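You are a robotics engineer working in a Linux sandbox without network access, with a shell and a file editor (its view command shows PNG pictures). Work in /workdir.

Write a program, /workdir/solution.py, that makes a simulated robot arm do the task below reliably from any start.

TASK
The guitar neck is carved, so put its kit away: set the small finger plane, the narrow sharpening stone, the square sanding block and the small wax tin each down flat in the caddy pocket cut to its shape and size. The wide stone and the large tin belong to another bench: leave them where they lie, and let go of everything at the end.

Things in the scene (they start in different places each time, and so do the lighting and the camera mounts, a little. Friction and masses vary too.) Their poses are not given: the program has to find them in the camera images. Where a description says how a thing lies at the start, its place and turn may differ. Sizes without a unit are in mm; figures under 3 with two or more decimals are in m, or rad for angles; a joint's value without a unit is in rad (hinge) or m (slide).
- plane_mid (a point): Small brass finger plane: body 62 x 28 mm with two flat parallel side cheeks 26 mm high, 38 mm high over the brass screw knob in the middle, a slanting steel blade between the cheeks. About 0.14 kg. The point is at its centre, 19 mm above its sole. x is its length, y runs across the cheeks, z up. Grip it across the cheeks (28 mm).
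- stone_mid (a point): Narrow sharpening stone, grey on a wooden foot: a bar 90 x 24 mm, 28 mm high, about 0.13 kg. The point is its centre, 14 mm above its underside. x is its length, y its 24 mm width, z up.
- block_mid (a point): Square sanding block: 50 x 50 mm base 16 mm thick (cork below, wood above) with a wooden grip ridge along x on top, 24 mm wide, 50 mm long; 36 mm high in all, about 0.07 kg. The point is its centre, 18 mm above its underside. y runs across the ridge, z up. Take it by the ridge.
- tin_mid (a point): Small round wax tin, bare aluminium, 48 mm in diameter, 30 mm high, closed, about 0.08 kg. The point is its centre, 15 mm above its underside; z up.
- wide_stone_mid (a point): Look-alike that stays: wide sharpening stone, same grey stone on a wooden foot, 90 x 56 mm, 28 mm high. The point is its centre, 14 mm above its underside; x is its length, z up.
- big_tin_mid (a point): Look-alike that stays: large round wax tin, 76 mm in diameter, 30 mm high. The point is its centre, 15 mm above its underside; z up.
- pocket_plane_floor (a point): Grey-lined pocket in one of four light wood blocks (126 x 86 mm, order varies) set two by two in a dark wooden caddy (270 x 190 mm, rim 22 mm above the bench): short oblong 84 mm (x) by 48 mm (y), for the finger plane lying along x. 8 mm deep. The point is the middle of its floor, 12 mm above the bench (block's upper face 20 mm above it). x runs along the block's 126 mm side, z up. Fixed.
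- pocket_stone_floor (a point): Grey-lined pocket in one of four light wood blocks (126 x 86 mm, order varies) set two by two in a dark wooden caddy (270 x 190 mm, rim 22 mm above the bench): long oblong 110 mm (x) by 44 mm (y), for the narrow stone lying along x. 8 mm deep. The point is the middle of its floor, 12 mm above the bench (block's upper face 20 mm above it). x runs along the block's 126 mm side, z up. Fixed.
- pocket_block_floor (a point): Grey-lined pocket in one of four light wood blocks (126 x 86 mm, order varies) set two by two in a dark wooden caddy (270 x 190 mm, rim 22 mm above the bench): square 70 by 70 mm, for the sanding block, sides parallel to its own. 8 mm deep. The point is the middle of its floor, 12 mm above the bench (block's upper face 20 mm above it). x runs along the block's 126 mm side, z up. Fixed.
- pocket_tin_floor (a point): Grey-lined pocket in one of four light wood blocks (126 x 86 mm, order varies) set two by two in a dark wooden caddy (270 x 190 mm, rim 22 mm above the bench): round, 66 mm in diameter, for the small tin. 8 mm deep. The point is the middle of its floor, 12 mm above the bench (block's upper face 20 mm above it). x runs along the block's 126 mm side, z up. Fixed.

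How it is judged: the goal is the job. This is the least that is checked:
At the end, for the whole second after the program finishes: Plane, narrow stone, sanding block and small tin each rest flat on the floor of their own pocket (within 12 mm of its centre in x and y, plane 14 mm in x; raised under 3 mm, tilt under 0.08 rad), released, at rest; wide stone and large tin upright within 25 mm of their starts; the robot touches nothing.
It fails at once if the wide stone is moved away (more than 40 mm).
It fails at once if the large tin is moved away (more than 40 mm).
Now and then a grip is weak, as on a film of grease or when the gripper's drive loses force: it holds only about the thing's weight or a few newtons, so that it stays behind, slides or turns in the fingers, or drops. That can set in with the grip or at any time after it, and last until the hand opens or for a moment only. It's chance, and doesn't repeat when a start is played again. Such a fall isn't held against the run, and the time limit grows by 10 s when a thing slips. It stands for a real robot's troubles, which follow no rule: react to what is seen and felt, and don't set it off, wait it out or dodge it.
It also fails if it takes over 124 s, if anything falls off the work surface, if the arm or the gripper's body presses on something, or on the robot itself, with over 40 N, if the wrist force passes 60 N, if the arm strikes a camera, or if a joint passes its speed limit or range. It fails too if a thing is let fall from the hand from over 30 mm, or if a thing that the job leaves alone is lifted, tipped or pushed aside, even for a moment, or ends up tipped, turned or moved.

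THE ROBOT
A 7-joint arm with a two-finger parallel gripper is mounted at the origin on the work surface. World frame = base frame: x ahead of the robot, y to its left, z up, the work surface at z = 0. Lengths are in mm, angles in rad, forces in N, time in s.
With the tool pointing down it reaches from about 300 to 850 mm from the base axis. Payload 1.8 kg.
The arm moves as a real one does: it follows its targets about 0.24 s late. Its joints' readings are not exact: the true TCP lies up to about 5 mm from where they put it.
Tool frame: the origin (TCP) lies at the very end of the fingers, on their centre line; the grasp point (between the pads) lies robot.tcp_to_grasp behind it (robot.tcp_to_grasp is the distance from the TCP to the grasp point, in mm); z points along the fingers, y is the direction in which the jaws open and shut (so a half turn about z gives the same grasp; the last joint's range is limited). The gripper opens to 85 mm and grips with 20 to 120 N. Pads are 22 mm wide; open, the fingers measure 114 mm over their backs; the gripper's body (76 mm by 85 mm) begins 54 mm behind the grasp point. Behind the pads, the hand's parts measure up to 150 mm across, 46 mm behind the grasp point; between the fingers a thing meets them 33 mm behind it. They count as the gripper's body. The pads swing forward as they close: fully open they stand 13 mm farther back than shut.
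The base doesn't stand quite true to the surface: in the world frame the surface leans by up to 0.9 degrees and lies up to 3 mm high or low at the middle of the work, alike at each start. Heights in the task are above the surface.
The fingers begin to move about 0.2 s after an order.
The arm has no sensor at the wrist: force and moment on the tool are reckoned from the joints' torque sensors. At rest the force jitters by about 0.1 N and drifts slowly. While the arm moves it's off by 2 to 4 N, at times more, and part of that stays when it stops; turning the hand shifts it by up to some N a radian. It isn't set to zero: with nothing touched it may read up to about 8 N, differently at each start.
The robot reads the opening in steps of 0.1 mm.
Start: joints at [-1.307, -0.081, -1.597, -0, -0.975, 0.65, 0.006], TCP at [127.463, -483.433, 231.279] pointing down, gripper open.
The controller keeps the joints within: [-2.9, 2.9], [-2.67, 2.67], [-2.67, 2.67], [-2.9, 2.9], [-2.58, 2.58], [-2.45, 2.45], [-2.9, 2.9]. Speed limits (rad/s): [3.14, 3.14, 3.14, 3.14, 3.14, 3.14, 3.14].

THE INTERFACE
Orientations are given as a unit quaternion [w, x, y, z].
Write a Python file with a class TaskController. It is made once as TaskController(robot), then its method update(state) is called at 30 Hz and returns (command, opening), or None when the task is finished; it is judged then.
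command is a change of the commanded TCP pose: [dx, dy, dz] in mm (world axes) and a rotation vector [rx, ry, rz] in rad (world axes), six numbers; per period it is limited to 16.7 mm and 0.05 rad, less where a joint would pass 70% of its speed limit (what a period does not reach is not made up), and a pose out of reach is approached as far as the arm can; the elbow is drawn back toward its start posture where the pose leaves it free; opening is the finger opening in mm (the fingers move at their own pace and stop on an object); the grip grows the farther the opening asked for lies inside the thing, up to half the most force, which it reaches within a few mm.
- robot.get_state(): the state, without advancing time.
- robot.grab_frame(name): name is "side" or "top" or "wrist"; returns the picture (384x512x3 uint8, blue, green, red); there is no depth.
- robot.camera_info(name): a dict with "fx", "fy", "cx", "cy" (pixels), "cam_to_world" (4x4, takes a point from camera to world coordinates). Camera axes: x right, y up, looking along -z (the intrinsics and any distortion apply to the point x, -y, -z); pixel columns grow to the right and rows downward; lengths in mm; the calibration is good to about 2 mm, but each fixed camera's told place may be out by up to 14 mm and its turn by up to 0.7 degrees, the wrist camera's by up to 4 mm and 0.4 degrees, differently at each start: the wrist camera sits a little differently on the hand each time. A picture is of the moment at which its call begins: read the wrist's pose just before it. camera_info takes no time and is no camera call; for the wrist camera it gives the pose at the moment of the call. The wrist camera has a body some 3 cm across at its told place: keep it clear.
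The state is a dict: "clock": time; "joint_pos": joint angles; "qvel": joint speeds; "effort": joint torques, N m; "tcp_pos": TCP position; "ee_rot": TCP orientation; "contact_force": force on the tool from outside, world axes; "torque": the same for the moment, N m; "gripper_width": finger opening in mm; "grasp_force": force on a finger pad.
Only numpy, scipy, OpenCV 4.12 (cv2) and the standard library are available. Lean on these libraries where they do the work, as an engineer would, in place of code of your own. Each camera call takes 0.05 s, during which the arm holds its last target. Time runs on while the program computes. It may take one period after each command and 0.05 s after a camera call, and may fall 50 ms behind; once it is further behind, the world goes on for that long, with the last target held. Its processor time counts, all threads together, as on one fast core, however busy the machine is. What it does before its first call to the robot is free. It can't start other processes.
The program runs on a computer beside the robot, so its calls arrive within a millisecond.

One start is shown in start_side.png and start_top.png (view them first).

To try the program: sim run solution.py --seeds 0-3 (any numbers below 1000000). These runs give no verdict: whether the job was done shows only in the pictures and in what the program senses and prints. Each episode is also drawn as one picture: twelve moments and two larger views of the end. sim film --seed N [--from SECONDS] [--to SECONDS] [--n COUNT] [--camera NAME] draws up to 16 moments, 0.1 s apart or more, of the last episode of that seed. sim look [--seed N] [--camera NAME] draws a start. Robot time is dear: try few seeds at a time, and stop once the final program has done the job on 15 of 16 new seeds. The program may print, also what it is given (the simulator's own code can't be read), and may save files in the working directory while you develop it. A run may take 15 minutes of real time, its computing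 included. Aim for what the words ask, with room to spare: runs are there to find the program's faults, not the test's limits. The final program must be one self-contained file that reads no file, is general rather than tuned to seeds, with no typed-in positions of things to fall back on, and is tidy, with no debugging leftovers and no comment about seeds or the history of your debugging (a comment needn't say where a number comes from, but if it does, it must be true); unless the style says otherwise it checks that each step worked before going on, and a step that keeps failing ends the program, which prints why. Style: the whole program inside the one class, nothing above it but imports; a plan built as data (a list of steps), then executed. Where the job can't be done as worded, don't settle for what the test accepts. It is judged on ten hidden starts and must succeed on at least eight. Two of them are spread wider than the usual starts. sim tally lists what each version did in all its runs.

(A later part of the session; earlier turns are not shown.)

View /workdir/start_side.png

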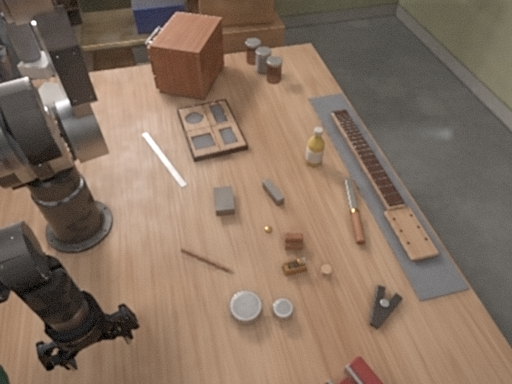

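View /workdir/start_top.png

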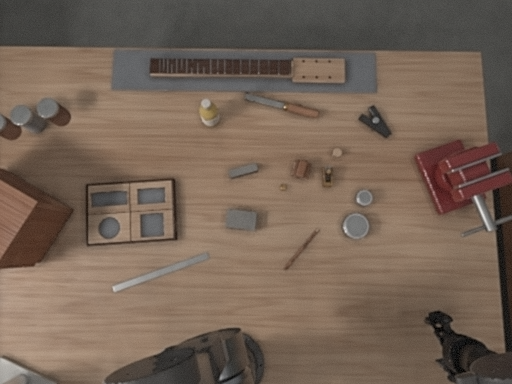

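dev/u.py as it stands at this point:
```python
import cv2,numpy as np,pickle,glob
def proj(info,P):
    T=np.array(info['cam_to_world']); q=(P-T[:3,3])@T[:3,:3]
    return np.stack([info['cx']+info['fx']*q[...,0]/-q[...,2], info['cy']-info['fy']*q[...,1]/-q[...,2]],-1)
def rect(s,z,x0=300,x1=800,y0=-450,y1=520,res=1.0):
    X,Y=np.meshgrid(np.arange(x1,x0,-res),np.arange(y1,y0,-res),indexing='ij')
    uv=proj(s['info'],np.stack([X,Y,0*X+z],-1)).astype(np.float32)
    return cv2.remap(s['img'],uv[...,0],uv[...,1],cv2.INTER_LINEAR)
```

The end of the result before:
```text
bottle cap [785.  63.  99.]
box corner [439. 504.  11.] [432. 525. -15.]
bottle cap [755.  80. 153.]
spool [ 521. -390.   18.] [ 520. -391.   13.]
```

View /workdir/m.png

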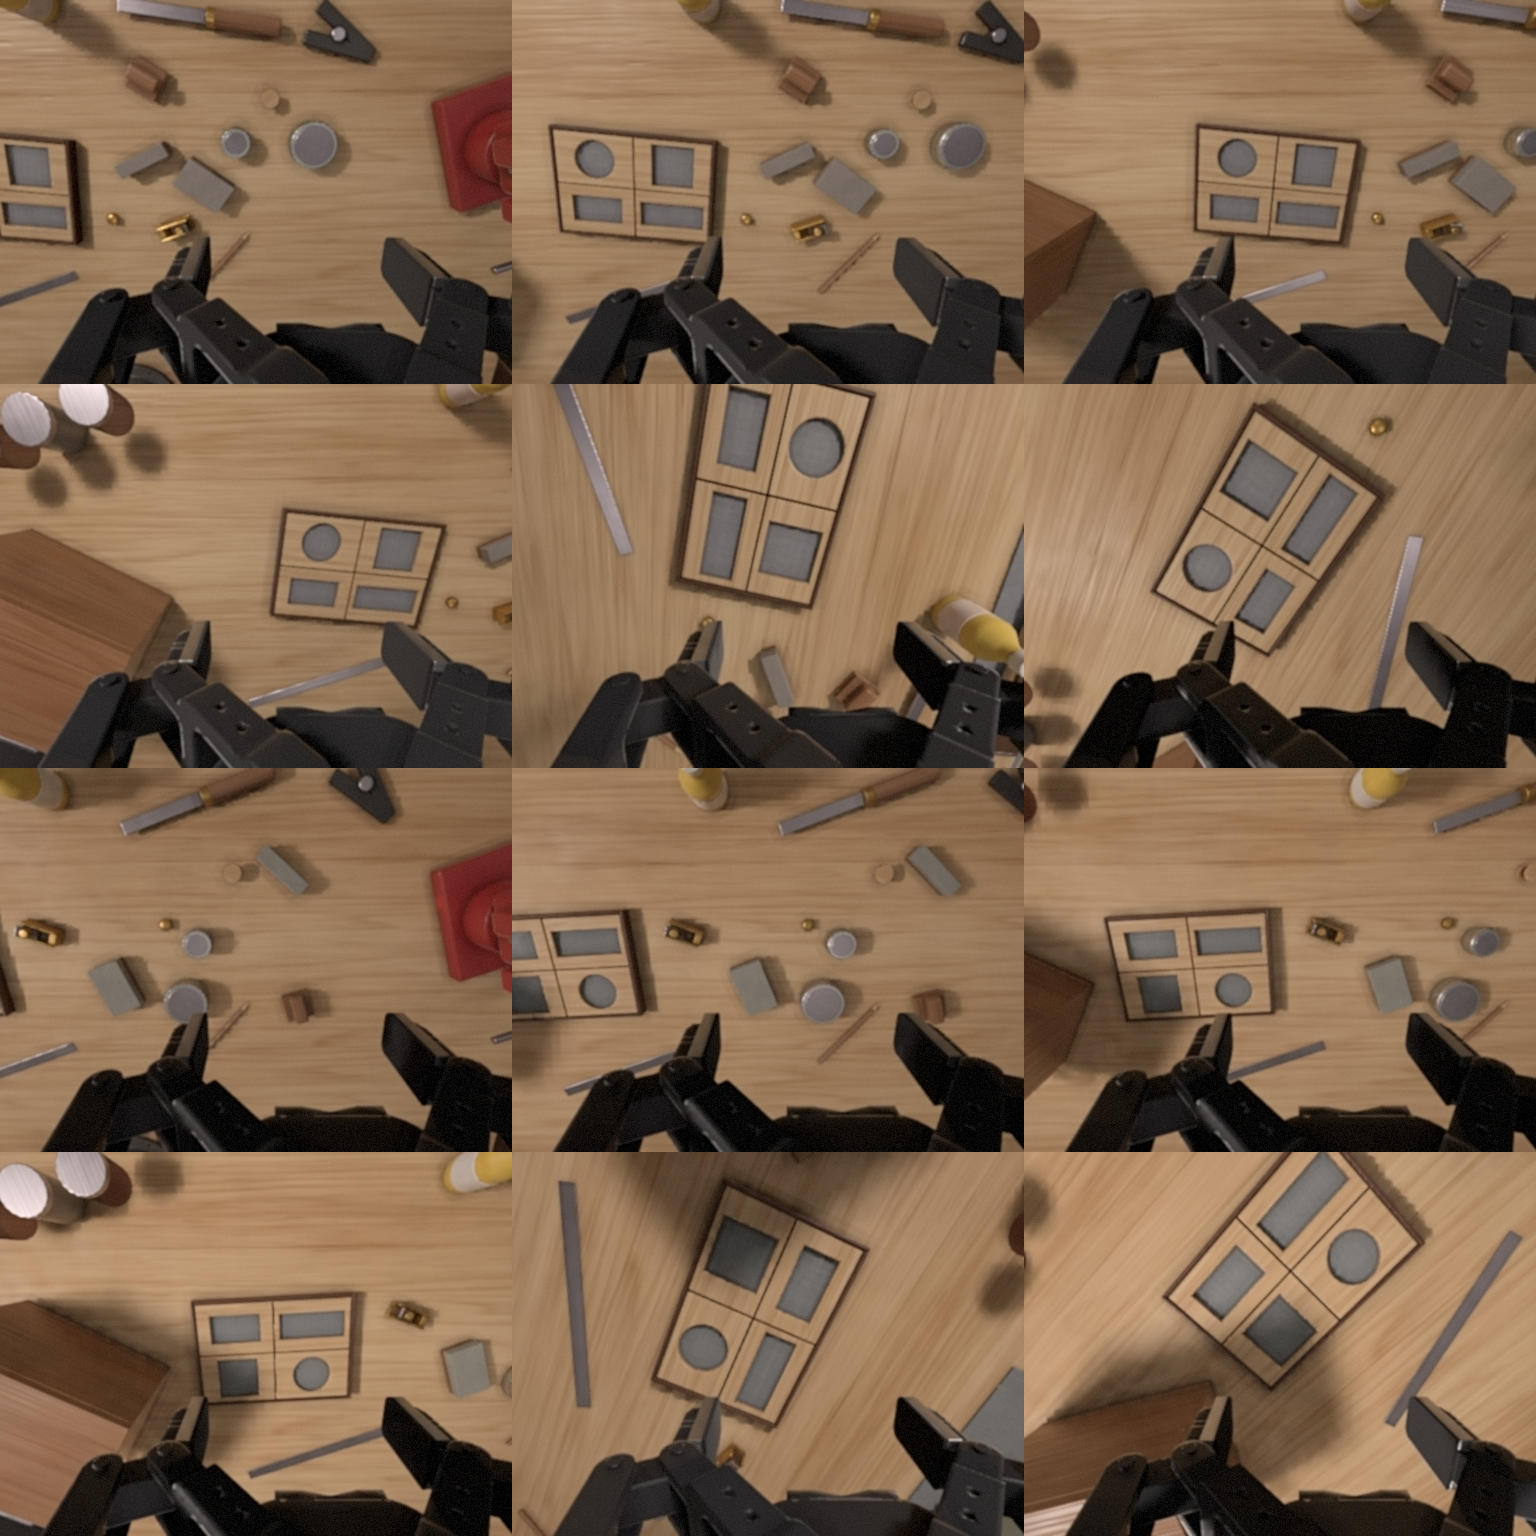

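```bash
cd /workdir; cat > solution.py <<'E'
import itertools
from collections import Counter

import cv2
import numpy as np
from scipy.ndimage import gaussian_filter, map_coordinates
from scipy.optimize import minimize
from scipy.spatial.transform import Rotation


class TaskController:
    """Puts the plane, the narrow stone, the sanding block and the small tin into their pockets.

    Everything is found with the wrist camera, by matching outlines of known size and colour.
    A pose is [x, y, z, yaw], with z the height of the surface that the thing stands on.
    Steps are generators: they yield one motion command a period, and return None if they
    worked or else the reason why not.
    """

    RATE = 30
    MAX_FAILURES = 5

    # Outlines seen from above, as (length, width, height); a width of None makes a circle.
    SHAPES = {
        "stone": ("grey", [(90, 24, 28)]),
        "plane": ("brass", [(62, 28, 26)]),
        "tin": ("grey", [(48, None, 30)]),
        "block": ("red", [(50, 50, 16), (50, 24, 36)]),
        "wide stone": ("grey", [(90, 56, 28)]),
        "large tin": ("grey", [(76, None, 30)]),
        "stone pocket": ("grey", [(110, 44, 20)]),
        "plane pocket": ("grey", [(84, 48, 20)]),
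        "tin pocket": ("grey", [(66, None, 20)]),
        "block pocket": ("grey", [(70, 70, 20)]),
    }
    # Width between the pads, fingertip height above the underside, and the angle between
    # hand yaws at which the thing fits its pocket.
    KIT = {
        "stone": (24, 14, np.pi),
        "plane": (28, 13, np.pi),
        "tin": (48, 14, np.pi / 6),
        "block": (24, 21, np.pi / 2),
    }
    CADDY_HALF = np.array([135, 95])
    SLOTS = np.array([[65, 45], [-65, 45], [-65, -45], [65, -45]])
    CADDY_TOP, POCKET_FLOOR = 20, 12

    OPEN = 85
    FINGER_GAP = 9          # room between each pad and the thing, going down or letting go
    LOOK_HEIGHT = 160       # of the fingertips; clears the bottle
    CARRY_HEIGHT = 50       # of the load's underside; clears the things on the bench
    MAX_TWIST = 2.75        # of the hand from straight out, to spare the last joint's range
    REACH = (300, 830)
    SWEEP = [(590, -260, 400), (590, 20, 400), (590, 300, 400)]
    NEAR_SWEEP = [(440, 280, 400), (440, 0, 400), (440, -280, 400)]
    # The part of the wrist picture that the open hand hides.
    HAND_IN_VIEW = np.array([(25, 384), (75, 290), (145, 280), (180, 235), (222, 235), (222, 305),
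                             (375, 305), (368, 235), (420, 235), (512, 275), (512, 384)])
    MIN_MATCH = 0.25
    MAP_CELL, MAP_CORNER, MAP_SIZE = 4, np.array([200, -640]), (175, 320)

    def __init__(self, robot):
        self.robot = robot
        self.state = robot.get_state()
        self.goal_pos = np.array(self.state["tcp_pos"], float)
        self.goal_yaw = self._rotation().as_euler("ZYX")[0]
        self.opening = self.OPEN
        self.held = None
        self.poses = {}
        self.pockets = {}
        self.caddy = None
        self.clutter = None
        self.bench = np.zeros(3)            # the camera sees the bench at z = bench . [x, y, 1]
        self.felt_offset = 0.0              # height as felt less height as seen
        self.camera_shift = np.zeros(3)     # true place less told place, in the tool frame

        self.plan = [(self._survey, None), (self._measure_caddy, None), (self._feel_caddy, None)]
        for name in self.KIT:
            self.plan += self._steps_for(name)
        self.plan += [(self._inspect, name) for name in self.KIT]
        self.runner = self._execute()

    def update(self, state):
        self.state = state
        command = next(self.runner, None)
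        return None if command is None else (command, self.opening)

    # ------------------------------------------------------------------ plan

    def _steps_for(self, name):
        return [(step, name) for step in
                (self._locate, self._grip, self._carry, self._set_down, self._check_seated)]

    def _execute(self):
        """Run the plan. After a failure the thing concerned is taken up again from the start."""
        failures = Counter()
        while self.plan:
            step, name = self.plan.pop(0)
            reason = yield from (step(name) if name else step())
            if reason is None:
                continue
            failures[name or step] += 1
            print(f"{self.state['clock']:.1f} s, {name or 'set-up'}: {reason}")
            if failures[name or step] >= self.MAX_FAILURES:
                print(f"Stopped after {self.MAX_FAILURES} failures; the last: {reason}")
                yield from self._rise()
                return
            if name is None:
                self.plan.insert(0, (step, name))
            else:
                redo = self._steps_for(name)
                rest = [s for s in self.plan if s not in redo and s[0] != self._inspect]
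                self.plan = redo + rest + [(self._inspect, other) for other in self.KIT]
        print("All four things are seen in their pockets.")

    # ------------------------------------------------------------------ steps

    def _survey(self):
        """Sweep the bench; find the things and the caddy, the bench's slope and the clutter."""
        views = []
        for sweep in (self.SWEEP, self.NEAR_SWEEP):
            for place in sweep:
                yield from self._move(place, 0.0)
                views.append((yield from self._look()))
            missing = self._find_all(views)
            if not missing:
                self._fit_bench(views)
                self._map_clutter(views)
                return None
        return "cannot find the " + ", ".join(missing)

    def _measure_caddy(self):
        """See the caddy with the hand turned both ways, which also shows how the camera sits."""
        centre = self.caddy[:2]
        fits, rows = [], []
        for yaw in self._bearing(centre) + np.array([1.3, -1.3]):
            turn = self._hand_rotation(yaw)
            yield from self._move(np.append(centre - turn.apply([30, -20, 0])[:2], 290), yaw)
            view = yield from self._look()
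            pose, match = self._fit_caddy(view, self.caddy)
            if match < self.MIN_MATCH:
                return "the caddy is not where the survey saw it"
            fits.append(pose)
            rows.append(np.c_[np.eye(2), -turn.as_matrix()[:2, :2]])
        solved = np.linalg.solve(np.vstack(rows), np.concatenate([fit[:2] for fit in fits]))
        if np.linalg.norm(solved[2:]) > 12:
            return "the two views of the caddy disagree"
        self.caddy = np.r_[solved[:2], np.mean(fits, axis=0)[2:]]
        self.camera_shift[:2] += solved[2:]
        self.bench[2] += self.caddy[2] - self._bench_height(self.caddy)
        return None

    def _feel_caddy(self):
        """Touch the middle of the caddy with shut fingers, to tie seen heights to felt ones."""
        seen = self.caddy[2] + self.CADDY_TOP
        self.opening = 0
        yield from self._move(np.append(self.caddy[:2], seen + 16), self.goal_yaw)
        felt = yield from self._descend(seen - 12, speed=15)
        yield from self._rise()
        if felt is None or abs(felt - seen) > 11:
            return "the caddy was not felt where it was seen"
        self.felt_offset = felt - seen
        return None

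    def _locate(self, name):
        """Look straight down on the thing; look wider if it is not where it should be."""
        yield from self._rise()
        pose = self.poses[name]
        for radius, height in ((20, self.LOOK_HEIGHT), (260, 400), (20, self.LOOK_HEIGHT)):
            yaw = self._grip_yaw(name, pose)
            if radius > 20 or self._share_on_caddy(name, pose) > 0:
                yaw = 0.0
            behind = self._hand_rotation(yaw).apply([75 if radius == 20 else 0, -22, 0])[:2]
            yield from self._move(np.append(pose[:2] - behind, height), yaw)
            view = yield from self._look()
            pose, match = self._search(view, name, pose[:2], radius)
            if match < self.MIN_MATCH:
                pose = self.poses[name]
            elif radius == 20:
                self.poses[name] = pose
                return None
        return "cannot be found lying flat"

    def _grip(self, name):
        width, tip_height, _ = self.KIT[name]
        pose = self.poses[name]
        yaw = self._grip_yaw(name, pose)
        base = pose[2] + self.felt_offset
        self.opening = width + 2 * self.FINGER_GAP
        yield from self._move(np.append(pose[:2], self.LOOK_HEIGHT - 20), yaw, blend=True)
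        yield from self._move(np.append(pose[:2], base + 44), yaw)
        target = base + tip_height - self._pad_retreat(width)
        blocked = yield from self._descend(target, speed=35)
        if blocked is not None and blocked > target + 5:
            return "the fingers met something on the way down"
        self.opening = width - 12
        yield from self._wait_for_fingers()
        if abs(self.state["gripper_width"] - width) > 4:
            measured = self.state["gripper_width"]
            yield from self._let_go(max(width, measured))
            return f"the grip is {measured:.0f} mm wide, not {width} mm"
        self.held = name
        self.grip_height = self.state["tcp_pos"][2] - base
        self.grip_yaw = yaw
        return None

    def _carry(self, name):
        pocket = self._pocket_pose(name)
        start = self.goal_pos[:2].copy()
        self._mark(start, self.SHAPES[name][1][0][0] / 2 + 8, 0.0)
        route = self._route(start, pocket[:2])
        height = self.CARRY_HEIGHT + (12 if self._passes_full_pocket(name, route) else 0)
        z = self._bench_height(pocket) + self.felt_offset + height + self.grip_height
        yaw = self._nearest_yaw(pocket, self.KIT[name][2], self._bearing(self.middle - pocket[:2]))
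        yield from self._move(np.append(start, z), self.goal_yaw, speed=150)
        if self._still_held():
            yield from self._follow(np.c_[route, np.full(len(route), z)], yaw, speed=280)
        if self._still_held():
            yield from self._settle()
        if not self._still_held():
            return self._note_loss(name)
        return None

    def _set_down(self, name):
        pocket = self._pocket_pose(name)
        floor = pocket[2] + self.felt_offset + self.POCKET_FLOOR + self.grip_height
        contact = yield from self._descend(floor - 7, speed=25)
        if not self._still_held():
            return self._note_loss(name)
        self.contact = None if contact is None else contact - floor
        yield from self._let_go(self.KIT[name][0])
        self.poses[name] = np.r_[pocket[:2], pocket[2] + self.POCKET_FLOOR, self.goal_yaw]
        return None

    def _check_seated(self, name):
        yield from self._rise()
        view = yield from self._look()
        return self._judge_seat(view, name)

    def _inspect(self, name):
        """The last look, at the whole caddy: nothing may have been disturbed since it was set down."""
        place = np.append(self.caddy[:2] - [45, 22], 220)
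        if not np.allclose(place, self.goal_pos):
            yield from self._move(np.append(self.goal_pos[:2], place[2]), self.goal_yaw, blend=True)
            yield from self._move(place, 0.0)
        view = yield from self._look()
        return self._judge_seat(view, name)

    # ------------------------------------------------------------------ helpers of the steps

    def _judge_seat(self, view, name):
        """A thing whose outline lies within its pocket's can only be resting on the floor."""
        pocket = self._pocket_pose(name)
        pose, match = self._search(view, name, pocket[:2], 20, pocket[2] + self.POCKET_FLOOR)
        if match < self.MIN_MATCH:
            return "not seen in its pocket"
        self.poses[name] = pose
        outline = self._outline(*self.SHAPES[name][1][0][:2], count=7)[0].reshape(-1, 2)
        local = self._to_local(pocket, self._to_world(pose, outline))
        length, width, _ = self.SHAPES[name + " pocket"][1][0]
        if width is None:
            room = length / 2 - np.linalg.norm(local, axis=1).max()
        else:
            room = (np.array([length, width]) / 2 - np.abs(local)).min()
        return None if room > 1 else "lies on or against the edge of its pocket"

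    def _still_held(self):
        return self.state["gripper_width"] > self.KIT[self.held][0] - 5

    def _note_loss(self, name):
        self.held = None
        self.poses[name] = np.r_[self.state["tcp_pos"][:2], self.poses[name][2],
                                 self.poses[name][3] + self.goal_yaw - self.grip_yaw]
        return "slipped from the fingers"

    def _let_go(self, width):
        self.held = None
        self.opening = min(self.OPEN, width + 2 * self.FINGER_GAP)
        yield from self._wait_for_fingers()

    @staticmethod
    def _pad_retreat(width):
        """How far the fingertips stand behind the TCP at this opening."""
        return 13 * (width / 85) ** 2.4

    def _nearest_yaw(self, pose, period, wish):
        """Of the hand yaws that suit the pose and the wrist, the one nearest to the wish."""
        options = pose[3] + period * np.arange(-48, 49)
        options = options[np.abs(options - self._bearing(pose)) < self.MAX_TWIST]
        return options[np.argmin(np.abs(options - wish))]

    def _grip_yaw(self, name, pose):
        wish = self._bearing(pose) - 0.5
        if name != "tin":
            return self._nearest_yaw(pose, np.pi, wish)
        # The tin is round: put the fingers where there is most room.
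        yaws = wish + np.linspace(-np.pi / 2, np.pi / 2, 19)
        fingers = np.array(list(itertools.product((-14, 0, 14), (-70, -55, -42, 42, 55, 70))))
        costs = [self._clutter_at(self._to_world([*pose[:3], yaw], fingers), 4).mean()
                 + 0.02 * abs(yaw - wish) for yaw in yaws]
        return yaws[np.argmin(costs)]

    def _route(self, start, end):
        """The curve that passes over least clutter. It bends only inward, away from tall things."""
        t = np.linspace(0, 1, 40)[:, None]
        routes = []
        for share, pull in itertools.product((0.1, 0.5, 0.9), np.linspace(0, 0.5, 6)):
            knot = (start + share * (end - start)) * (1 - pull)
            route = (1 - t) ** 2 * start + 2 * t * (1 - t) * knot + t ** 2 * end
            if np.linalg.norm(route, axis=1).min() > self.REACH[0] + 40 or pull == 0:
                routes.append(route)
        routes = np.array(routes)
        cost = 1 + 8 * self._clutter_at(routes, 20) + 8 * self._clutter_at(routes, 50)
        lengths = np.linalg.norm(np.diff(routes, axis=1), axis=2)
        return routes[np.argmin((cost[:, 1:] * lengths).sum(axis=1))]

    def _passes_full_pocket(self, name, route):
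        others = [self.poses[other] for other in self.KIT if other != name]
        return any(self._share_on_caddy(name, pose) > 0
                   and np.linalg.norm(route - pose[:2], axis=1).min() < 85 for pose in others)

    # ------------------------------------------------------------------ motion

    def _rotation(self):
        return Rotation.from_quat(self.state["ee_rot"], scalar_first=True)

    @staticmethod
    def _hand_rotation(yaw):
        return Rotation.from_euler("ZX", [yaw, np.pi])

    def _command(self, position, yaw):
        command = np.r_[position - self.goal_pos, 0, 0, yaw - self.goal_yaw]
        self.goal_pos, self.goal_yaw = np.array(position, float), yaw
        return command

    def _error(self):
        turn = self._hand_rotation(self.goal_yaw) * self._rotation().inv()
        return np.r_[self.goal_pos - self.state["tcp_pos"], turn.as_rotvec()]

    def _follow(self, path, yaw, speed):
        """Run along a path with an eased start and stop; break off if the load is lost."""
        along = np.r_[0, np.cumsum(np.linalg.norm(np.diff(path, axis=0), axis=1))]
        start_yaw = self.goal_yaw
        duration = max(1.5 * along[-1] / speed, 1.5 * abs(yaw - start_yaw) / 1.4, 0.3)
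        for t in np.linspace(0, 1, int(np.ceil(duration * self.RATE)) + 1)[1:]:
            if self.held and not self._still_held():
                return
            done = t * t * (3 - 2 * t)
            position = np.array([np.interp(done * along[-1], along, axis) for axis in path.T])
            yield self._command(position, start_yaw + done * (yaw - start_yaw))

    def _move(self, position, yaw, speed=450, blend=False):
        yield from self._follow(np.array([self.goal_pos, position], float), yaw, speed)

    def _rise(self):
        """Go straight up to where the hand clears everything, and open it there."""
        if self.goal_pos[2] < self.LOOK_HEIGHT:
            yield from self._move(np.append(self.goal_pos[:2], self.LOOK_HEIGHT), self.goal_yaw, 300)
        self.opening = self.OPEN

    def _settle(self):
        for period in range(self.RATE):
            if period >= 6 and np.abs(self.state["qvel"]).max() < 0.015:
                return
            yield np.zeros(6)

    def _wait_for_fingers(self):
        widths = []
        while len(widths) < 12 or (np.ptp(widths[-4:]) > 0.25 and len(widths) < 2 * self.RATE):
            widths.append(self.state["gripper_width"])
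            yield np.zeros(6)

    def _descend(self, z, speed):
        """Go straight down to z, steering out drift. Returns the height of any contact on the way."""
        yield from self._settle()
        yield self._error()
        forces = [self.state["contact_force"][2]]
        waited = 0
        while waited < 9:
            if self.held and not self._still_held():
                break
            forces.append(self.state["contact_force"][2])
            if forces[-1] - np.median(forces[-20:]) > 6:
                contact = self.state["tcp_pos"][2]
                yield self._command(np.append(self.goal_pos[:2], contact + 0.5), self.goal_yaw)
                return contact
            waited += self.goal_pos[2] <= z
            lower = max(z, self.goal_pos[2] - speed / self.RATE)
            steer = 0.06 * self._error() * [1, 1, 0, 1, 1, 1]
            yield steer + self._command(np.append(self.goal_pos[:2], lower), self.goal_yaw)
        return None

    # ------------------------------------------------------------------ geometry

    @staticmethod
    def _bearing(point):
        return np.arctan2(point[1], point[0])

    @staticmethod
    def _to_world(pose, points):
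        c, s = np.cos(pose[3]), np.sin(pose[3])
        return np.asarray(points) @ [[c, s], [-s, c]] + pose[:2]

    @staticmethod
    def _to_local(pose, points):
        c, s = np.cos(pose[3]), np.sin(pose[3])
        return (np.asarray(points) - pose[:2]) @ [[c, -s], [s, c]]

    @staticmethod
    def _outline(length, width, count, span=1.0):
        """Points on the four sides (or quarter arcs) of an outline, and their outward normals."""
        spread = np.linspace(-span, span, count)
        angles = np.arange(4)[:, None] * np.pi / 2 + spread * (np.pi / 4 if width is None else 0)
        normals = np.stack([np.cos(angles), np.sin(angles)], axis=-1)
        if width is None:
            return normals * length / 2, normals
        tangents = normals[..., ::-1] * [-1, 1]
        return (normals + tangents * spread[:, None]) * [length / 2, width / 2], normals

    def _bench_height(self, point):
        return self.bench @ [point[0], point[1], 1]

    def _pocket_pose(self, name, caddy=None):
        caddy = self.caddy if caddy is None else caddy
        return np.r_[self._to_world(caddy, self.pockets[name]), caddy[2:]]

    def _share_on_caddy(self, name, pose):
        if self.caddy is None:
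            return 0.0
        outline = self._outline(*self.SHAPES[name][1][0][:2], count=5)[0].reshape(-1, 2)
        local = self._to_local(self.caddy, self._to_world(pose, outline))
        return (np.abs(local) < self.CADDY_HALF).all(axis=1).mean()

    def _support_height(self, name, pose):
        """Height of a thing's underside: on the bench, on the caddy or partly sunk in a pocket."""
        share = self._share_on_caddy(name, pose)
        sunk = share > 0 and any(np.linalg.norm(self._pocket_pose(other)[:2] - pose[:2]) < 16
                                 for other in self.KIT)
        raised = self.POCKET_FLOOR + 2 if sunk else self.CADDY_TOP * min(1, 2 * share)
        return self._bench_height(pose) + raised

    # ------------------------------------------------------------------ vision

    def _look(self):
        self.opening = self.OPEN
        yield from self._settle()
        for _ in range(self.RATE):
            if self.state["gripper_width"] > self.OPEN - 5:
                break
            yield np.zeros(6)
        camera = self.robot.camera_info("wrist")
        shift = self._rotation().apply(self.camera_shift)
        return self._make_view(self.robot.grab_frame("wrist"), camera, shift)

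    def _make_view(self, image, camera, shift):
        """Log colour ratios, measured from the bench's own, hardly change with light or shadow."""
        visible = np.ones(image.shape[:2], np.float32)
        cv2.fillPoly(visible, [self.HAND_IN_VIEW], 0)
        blue, green, red = cv2.split(np.log(cv2.GaussianBlur(np.float32(image), (0, 0), 0.7) + 6))
        warm, yellow = red - green, green - blue
        wood = [np.median(channel[visible > 0]) for channel in (warm, yellow)]
        warm, yellow = warm - wood[0], yellow - wood[1]
        cues = {"grey": -(warm + yellow) / (0.6 * sum(wood)),
                "red": (warm - 0.6 * np.maximum(yellow, 0) - 0.02) / 0.07,
                "brass": (yellow - 0.6 * np.maximum(warm, 0) - 0.04) / 0.1}
        view = {cue: cv2.merge([green, 2.5 * warm, 2 * yellow, np.clip(level, 0, 1) * visible])
                for cue, level in cues.items()}
        to_world = np.array(camera["cam_to_world"])
        intrinsics = np.array([[camera["fx"], 0, camera["cx"]], [0, camera["fy"], camera["cy"]], [0, 0, 1]])
        view.update(visible=visible, eye=to_world[:3, 3] + shift,
                    projection=intrinsics @ np.diag([1, -1, -1]) @ to_world[:3, :3].T)
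        return view

    @staticmethod
    def _sample(view, layer, points):
        """A layer's values at a 2-D array of world points; zero outside the picture."""
        image = np.float32(points - view["eye"]) @ np.float32(view["projection"].T)
        return cv2.remap(view[layer], image[..., :2] / image[..., 2:], None, cv2.INTER_LINEAR)

    @staticmethod
    def _place_points(poses, points):
        """Points of a model, carried to each of several poses."""
        c, s = np.cos(poses[:, 3:]), np.sin(poses[:, 3:])
        x, y, z = points.T
        return np.stack([c * x - s * y, s * x + c * y, 0 * c + z], axis=-1) + poses[:, None, :3]

    def _model(self, name, gap, count):
        """Points just inside and just outside each side of a shape, then points on its face."""
        inside, outside = [], []
        for length, width, height in self.SHAPES[name][1]:
            points, normals = self._outline(length, width, count, span=0.8)
            inside.append(np.insert(points - gap * normals, 2, height, axis=-1))
            outside.append(np.insert(points + gap * normals, 2, height, axis=-1))
        length, width, height = self.SHAPES[name][1][0]
        points, normals = self._outline(length, width, count, span=0.8)
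        face = [np.insert(points + offset * normals, 2, height, axis=-1) for offset in (-3, 8)]
        return np.concatenate(inside + outside + face).reshape(-1, 3), count

    def _match(self, view, name, model, poses):
        """0 to 1 for each pose: an edge on every side, the right colour within and less of it around."""
        points, count = model
        colour = self.SHAPES[name][0]
        values = self._sample(view, colour, self._place_points(np.atleast_2d(poses), points))
        values = values.reshape(len(values), -1, count, 4)
        inside, outside = np.split(values[:, :-8, :, :3], 2, axis=1)
        step = np.linalg.norm((inside - outside).mean(axis=2), axis=-1)
        edges = np.exp(np.log(step / (step + 0.25) + 0.03).mean(axis=1))
        within = np.minimum(1, values[:, -8:-4, :, 3].mean(axis=(1, 2)) / (0.5 if colour == "brass" else 0.9))
        around = values[:, -4:, :, 3].mean(axis=(1, 2))
        return edges * within * (1 - 0.3 * around)

    def _sees(self, view, name, pose):
        points = self._place_points(pose[None], self._model(name, 3, 3)[0])
        return self._sample(view, "visible", points).min() > 0.5

    @staticmethod
    def _climb(score, pose, free):
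        """The nearest peak of a score, over the free coordinates of a pose."""
        steps = np.diag([1.5, 1.5, 3, 0.04])[free]
        simplex = np.vstack([np.zeros(len(free)), np.eye(len(free))])
        best = minimize(lambda u: -score(pose + u @ steps), simplex[0], method="Nelder-Mead",
                        options={"initial_simplex": simplex, "xatol": 0.08, "fatol": 1e-3})
        return pose + best.x @ steps, -best.fun

    def _search(self, view, name, centre, radius, z=None):
        """Best pose of a shape near a point, and its match. By default it lies on what is below it."""
        colour, outlines = self.SHAPES[name]
        _, width, height = outlines[0]
        pitch = 2.5 if radius < 50 else 4
        axis = np.arange(-radius, radius + 1, pitch)
        spots = np.stack(np.meshgrid(centre[0] + axis, centre[1] + axis), axis=-1)
        level = spots @ self.bench[:2] + self.bench[2] if z is None else np.full(spots.shape[:2], z)
        spots = np.dstack([spots, level])
        if z is None and self.caddy is not None:
            on_caddy = (np.abs(self._to_local(self.caddy, spots[..., :2])) < self.CADDY_HALF).all(axis=-1)
            spots[on_caddy, 2] += (self.CADDY_TOP + self.POCKET_FLOOR) / 2
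        cue = self._sample(view, colour, spots + [0, 0, height])[..., 3]
        cue = gaussian_filter(cue, (12 if colour == "brass" else 6) / pitch)
        distance = np.linalg.norm(spots[..., :2], axis=-1)
        spots = spots[(cue > (0.2 if colour == "brass" else 0.6))
                      & (distance > self.REACH[0]) & (distance < self.REACH[1])]
        yaws = [0.0] if width is None else np.arange(0, np.pi, np.pi / 24)
        best = np.r_[centre, 0, 0], 0.0
        if not len(spots):
            return best
        rough, fine = self._model(name, pitch, 3), self._model(name, 1.2, 9)
        poses = np.array([np.insert(spots, 3, yaw, axis=1) for yaw in yaws])
        scores = np.concatenate([self._match(view, name, rough, batch) for batch in poses])
        poses = poses.reshape(-1, 4)
        for _ in range(3):
            pose = poses[np.argmax(scores)].copy()
            if scores.max() < max(self.MIN_MATCH, best[1]) * 0.7:
                break
            scores[(np.linalg.norm(poses[:, :2] - pose[:2], axis=1) < 12)
                   & (np.abs(np.sin(poses[:, 3] - pose[3])) < 0.5)] = 0
            if z is None and name in self.KIT:
                pose[2] = self._support_height(name, pose)
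            free = [0, 1] if width is None else [0, 1, 3]
            pose, _ = self._climb(lambda p: self._match(view, name, fine, p)[0], pose, free)
            match = self._match(view, name, self._model(name, 2.5, 9), pose)[0]
            if match > best[1] and self._sees(view, name, pose):
                best = pose, match
        return best

    def _fit_caddy(self, view, caddy):
        """The caddy's pose, height included, from the rims of its four pockets."""
        def score(pose):
            return np.mean([self._match(view, name + " pocket", models[name], self._pocket_pose(name, pose))
                            for name in self.KIT])
        for gap in (4, 1.2):
            models = {name: self._model(name + " pocket", gap, 9) for name in self.KIT}
            caddy, match = self._climb(score, caddy, [0, 1, 2, 3])
        return caddy, match

    def _find_all(self, views):
        """Find the things and the order of the pockets. Returns the names of what is missing."""
        self.caddy = None
        missing = []
        for name in (*self.KIT, "wide stone", "large tin", "stone pocket"):
            pose, match = max((self._search(view, name, view["eye"][:2] - [100, 0], 320) for view in views),
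                              key=lambda found: found[1])
            if match >= self.MIN_MATCH:
                self.poses[name] = pose
            elif name in self.KIT or name == "stone pocket":
                missing.append(name)
        if missing:
            return missing
        anchor = self.poses.pop("stone pocket")
        others = [name for name in self.KIT if name != "stone"]
        layouts = []
        for slot in self.SLOTS:
            caddy = np.r_[self._to_world(anchor, -slot), anchor[2:]]
            free = [other for other in self.SLOTS if (other != slot).any()]
            poses = np.array([np.r_[self._to_world(caddy, other), caddy[2:]] for other in free])
            table = np.max([[self._match(view, name + " pocket", self._model(name + " pocket", 4, 5), poses)
                             for name in others] for view in views], axis=0)
            for order in itertools.permutations(range(3)):
                pockets = {"stone": slot, **{name: free[i] for name, i in zip(others, order)}}
                layouts.append((table[range(3), order].mean(), caddy, pockets))
        match, caddy, pockets = max(layouts, key=lambda layout: layout[0])
        if match < self.MIN_MATCH:
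            return ["caddy"]
        self.caddy, self.pockets = caddy, pockets
        self.middle = np.mean([pose[:2] for pose in self.poses.values()], axis=0)
        return []

    def _fit_bench(self, views):
        """Fit the bench's plane to the heights of the flat grey things seen from several places."""
        shapes = {name: pose for name, pose in self.poses.items() if self.SHAPES[name][0] == "grey"}
        shapes.update({name + " pocket": self._pocket_pose(name) for name in self.KIT})
        points = []
        for name, pose in shapes.items():
            seen = [view for view in views if self._sees(view, name, pose)]
            if len(seen) < 2:
                continue
            for gap in (4, 1.5):
                model = self._model(name, gap, 9)
                pose, _ = self._climb(lambda p: np.mean([self._match(view, name, model, p) for view in seen]),
                                      pose, [0, 1, 2])
            points.append(pose[:3])
        self.dbg = points
        if points:
            mean = np.mean(points, axis=0)
            spread = points - mean
            damping = 150 * np.eye(2)       # holds the slope to zero where the points cannot tell it
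            slope = np.linalg.lstsq(np.vstack([spread[:, :2], damping]), np.r_[spread[:, 2], 0, 0])[0]
            self.bench = np.r_[slope, mean[2] - slope @ mean[:2]]

    def _map_cells(self):
        return np.moveaxis(np.indices(self.MAP_SIZE), 0, -1) * self.MAP_CELL + self.MAP_CORNER

    def _map_clutter(self, views):
        """Map what is not bare bench. Yellow counts extra, for the bottle stands tall."""
        cells = self._map_cells()
        points = np.insert(cells, 2, 12, axis=-1)
        total, weight = np.zeros(self.MAP_SIZE), np.zeros(self.MAP_SIZE)
        for view in views:
            values = view["brass"]
            light = values[..., 0]
            contrast = np.abs(light - cv2.GaussianBlur(light, (0, 0), 6))
            busy = (np.linalg.norm(values[..., 1:3], axis=-1) > 0.25) | (contrast > 0.12)
            layers = dict(view, busy=np.float32(busy + 3 * values[..., 3]) * view["visible"])
            total += self._sample(layers, "busy", points)
            weight += self._sample(view, "visible", points)
        self.clutter = (total + 0.01) / (weight + 0.05)
        self.clutter[(np.abs(self._to_local(self.caddy, cells)) < self.CADDY_HALF + 10).all(axis=-1)] = 0.3

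    def _mark(self, centre, radius, value):
        self.clutter[np.linalg.norm(self._map_cells() - centre, axis=-1) < radius] = value

    def _clutter_at(self, points, blur):
        cells = np.moveaxis((points - self.MAP_CORNER) / self.MAP_CELL, -1, 0)
        return map_coordinates(gaussian_filter(self.clutter, blur / self.MAP_CELL), cells, order=1, mode="nearest")
E
cat > dev/off.py <<'E'
import sys,time;sys.path.insert(0,'dev');sys.path.insert(0,'.')
from u import *
from solution import TaskController as TC
np.set_printoptions(precision=1,suppress=True,linewidth=200)
class Rb:
    def __init__(s,st): s.st=st
    def get_state(s): return s.st
def draw(c,img,view,name,pose,col=(0,255,0),k=1):
    for l,w,h in c.SHAPES[name][1]:
        p=c._outline(l,w,7)[0].reshape(-1,2); P=np.c_[c._to_world(pose,p),np.full(len(p),pose[2]+h)]
        q=(P-view['eye'])@view['projection'].T; uv=(q[:,:2]/q[:,2:]+.5)*k-.5
        cv2.polylines(img,[np.int32(uv*16)],True,col,1,cv2.LINE_AA,4)
if __name__=='__main__':
  rows=[]
  for f in sorted(glob.glob('data/[bc]_*.pkl')):
    d=pickle.load(open(f,'rb'))['shots']; sh=d[1:5] if 'b_' in f else d[2:6]
    c=TC(Rb(d[0]['st'])); t=time.process_time()
    vs=[c._make_view(s['img'],s['info'],0) for s in sh]
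    print(f,c._find_all(vs),time.process_time()-t)
    for n in ('stone','plane','tin','block','wide stone','large tin','stone pocket'):
        cad=c.caddy;c.caddy=None
        print('  ',n,*[f"{p[:2]}{m:.2f}" for p,m in (c._search(v,n,v['eye'][:2]-[100,0],320) for v in vs)]); c.caddy=cad
    if c.caddy is None: continue
    t=time.process_time();c._fit_bench(vs);c._map_clutter(vs);print(np.array(c.dbg).T,c.bench*[1000,1000,1],time.process_time()-t)
    ims=[]
    for s,v in list(zip(sh,vs))[0:3:2]:
        im=s['img'].copy()
        for n,p in c.poses.items(): draw(c,im,v,n,p)
        for n in c.KIT: draw(c,im,v,n+' pocket',c._pocket_pose(n),(0,0,255))
        ims.append(im[:280])
    m=cv2.cvtColor(cv2.resize(np.uint8(np.clip(c.clutter*128,0,255))[::-1,::-1],(512,280)),cv2.COLOR_GRAY2BGR)
    for n in c.KIT:
        r=(c._route(c.poses[n][:2],c._pocket_pose(n)[:2])-c.MAP_CORNER)/4*1.6; cv2.polylines(m,[np.int32(np.c_[512-r[:,1],280-r[:,0]])],False,(0,255,0))
    rows.append(np.hstack(ims+[m]))
  cv2.imwrite('m.png',np.vstack(rows))
E
OMP_NUM_THREADS=1 python3 dev/off.py
```

View /workdir/m.png

```text
data/b_29888.pkl [] 2.07418438
   stone [543.8 -82.1]0.60 [545.  -79.9]0.58 [545.8 -77.4]0.56 [450.2 126.2]0.33
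   plane [ 532.4 -260.6]0.00 [ 427.8 -120.7]0.55 [533.2 178.4]0.00 [533.8 358.2]0.00
   tin [ 572.1 -236.7]0.64 [ 572.9 -234.8]0.66 [548.7 237.6]0.41 [453.9 153.9]0.36
   block [670.3 -97.1]0.41 [670.8 -96.3]0.47 [669.5 -94.7]0.46 [533.8 358.2]0.00
   wide stone [ 500.5 -181.5]0.60 [ 501.  -178.6]0.54 [533.9  96.6]0.39 [534.6 100.3]0.37
   large tin [ 568.5 -362.8]0.64 [ 568.6 -359.5]0.60 [541.5 112.8]0.39 [541.5 117.5]0.37
   stone pocket [ 484.7 -148.3]0.21 [445.  113.2]0.48 [445.2 114.4]0.46 [447.1 127. ]0.43
[[ 544.   572.   499.9  567.9  444.5  456.1  545.5  532.7]
 [ -80.3 -236.6 -180.4 -363.5  113.9  249.5  239.8  111. ]
 [  -4.8   -3.9   -3.8   -5.2   -2.1   -7.4   -6.1   -6.5]] [-6.2 -3.5 -1.8] 0.18355195999999996
data/b_31527.pkl [] 1.75691197
   stone [ 634.  -310.8]0.63 [ 636.  -308.7]0.57 [517.4 383.3]0.32 [518.4 384.5]0.33
   plane [ 532.4 -260.6]0.00 [534.  -40.6]0.00 [533.2 178.4]0.00 [546.3 103.9]0.61
   tin [ 517.6 -171.8]0.62 [ 519.3 -171.4]0.65 [522.3 279.9]0.38 [437.8 252.7]0.42
   block [ 400.4 -345.8]0.49 [534.  -40.6]0.00 [533.2 178.4]0.00 [351.7 598.3]0.20
   wide stone [438.  -23.9]0.54 [440.6 -24.2]0.58 [431.1 362.4]0.38 [533.8 358.2]0.00
   large tin [434.8 -32.2]0.28 [ 412.7 -145.7]0.64 [525.  381.4]0.36 [525.8 383.1]0.34
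   stone pocket [432.2 -24.5]0.24 [521.5 250.3]0.59 [522.6 248.4]0.57 [523.2 254.2]0.52
[[ 634.9  518.6  440.   520.8  514.9  432.2]
 [-310.1 -171.6  -23.7  254.2  384.4  249.7]
 [  -0.7   -1.7   -0.4   -7.7   -5.    -2.9]] [-8.1 -8.4  1.6] 0.14715980999999978
data/c_28475.pkl [] 1.4241606000000004
   stone [ 399.2 -350.9]0.25 [453.8 -60.3]0.00 [469.9 227.4]0.35 [453.7 279.1]0.00
   plane [ 527.3 -207.6]0.27 [ 546.1 -203.6]0.39 [453.3 119.2]0.00 [453.7 279.1]0.00
   tin [ 632.3 -450.4]0.36 [527.3  44.5]0.74 [528.4  44.9]0.71 [529.7  45.5]0.67
   block [ 486.6 -395.6]0.43 [453.8 -60.3]0.00 [453.3 119.2]0.00 [453.7 279.1]0.00
   wide stone [ 401.2 -347.2]0.61 [388.4 188.4]0.48 [453.3 216.4]0.24 [392.  194.9]0.41
   large tin [569.7 -36.2]0.73 [571.2 -35.9]0.72 [572.3 -35.2]0.70 [383.7 208.3]0.35
   stone pocket [ 453.  -260.3]0.00 [401.8 206.2]0.24 [439.  356.9]0.53 [440.  355.8]0.53
[[ 467.4  528.3  401.2  571.1  436.8  468.4  382.3]
 [ 230.2   44.7 -346.9  -35.8  360.6  230.9  208.8]
 [ -15.8   -1.6   -1.1   -1.2  -10.    -9.7   -2.8]] [  4.3 -15.5  -6.5] 0.12156489000000015
data/c_30317.pkl [] 1.1029651900000008
   stone [491.  -58.8]0.68 [492.1 -58. ]0.71 [492.6 -56.4]0.66 [575.7 342.4]0.32
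   plane [ 524.8 -324.8]0.43 [ 522.7 -299.3]0.53 [453.3 119.2]0.00 [453.7 279.1]0.00
   tin [ 563.6 -195.1]0.76 [ 564.3 -194.3]0.76 [582.  355.1]0.45 [582.5 361.6]0.45
   block [ 616.2 -281. ]0.48 [ 616.4 -276.3]0.41 [453.3 119.2]0.00 [453.7 279.1]0.00
   wide stone [ 453.  -260.3]0.00 [523.6 188.3]0.21 [489.6 335.2]0.39 [488.7 338.1]0.38
   large tin [385.5  30.5]0.66 [481.9 215.3]0.34 [386.8  31.8]0.70 [495.1 350. ]0.42
   stone pocket [ 453.  -260.3]0.00 [460.3 205.2]0.44 [575.6 331.6]0.65 [575.8 331.1]0.64
[[ 491.5  563.9  488.7  385.8  577.   462.7  551.6  488.3]
 [ -57.7 -194.9  337.2   31.4  338.8  228.7  211.   356.5]
 [  -1.4   -2.    -1.2   -1.    -4.4   -5.7   -5.3   -5.4]] [-5.5 -5.2  0.3] 0.17176437999999905
data/c_31218.pkl [] 1.6918424989999998
   stone [ 442.2 -114.4]0.62 [ 444.5 -114.6]0.65 [ 445.5 -112.3]0.59 [561.6 327.2]0.36
   plane [ 453.  -260.3]0.00 [440.8  64.2]0.66 [443.3  63.6]0.65 [446.7  74.4]0.62
   tin [ 602.9 -319.5]0.24 [534.  198.7]0.39 [481.4 373.2]0.46 [467.6 319. ]0.45
   block [ 453.  -260.3]0.00 [582.9  15.7]0.51 [584.1  16.5]0.41 [583.5  18.8]0.43
   wide stone [ 453.  -260.3]0.00 [453.8 -60.3]0.00 [440.4 205.8]0.43 [456.1 222.3]0.43
   large tin [ 476.6 -332. ]0.77 [ 478.6 -329.9]0.70 [449.2 220.6]0.45 [440.7 229.3]0.41
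   stone pocket [ 453.  -260.3]0.00 [453.8 -60.3]0.00 [470.5 350.6]0.59 [472.  349.9]0.67
[[ 443.7  480.5  440.3  476.9  471.2  559.2  529.3  441.8]
 [-114.1  379.4  206.7 -332.2  351.1  329.5  203.7  224.4]
 [  -1.2  -10.    -1.2   -2.8   -2.6    1.4   -2.4   -0.8]] [ 5.6 -2.5 -4.7] 0.1619178500000018
data/c_31527.pkl [] 1.7094231989999997
   stone [435.3 -23.8]0.25 [453.8 -60.3]0.00 [453.3 119.2]0.00 [519.5 383.4]0.34
   plane [ 453.  -260.3]0.00 [540.2  83.4]0.65 [537.5  74.3]0.56 [536.3  92.6]0.59
   tin [ 517.6 -171.7]0.67 [ 519.3 -171.6]0.68 [ 520.4 -170.5]0.63 [522.5 282. ]0.39
   block [ 400.  -345.9]0.49 [ 402.1 -345.8]0.38 [453.3 119.2]0.00 [453.7 279.2]0.00
   wide stone [437.9 -23.7]0.58 [440.3 -24.4]0.64 [441.4 -23.6]0.62 [441.9 -23.4]0.48
   large tin [434.3 -34. ]0.33 [ 412.4 -146. ]0.70 [524.5 378. ]0.39 [430.  375.4]0.36
   stone pocket [ 453.  -260.3]0.00 [453.8 -60.3]0.00 [523.  255.6]0.66 [523.6 254.6]0.69
[[ 516.9  518.8  440.5  523.2  516.6  432.5  425.6]
 [ 386.3 -171.6  -23.6  255.   385.4  250.3  382.3]
 [  -7.6   -1.4    0.4   -2.9   -1.1   -6.2   -5.5]] [ 3.3 -7.7 -3.4] 0.14802480000000173
```

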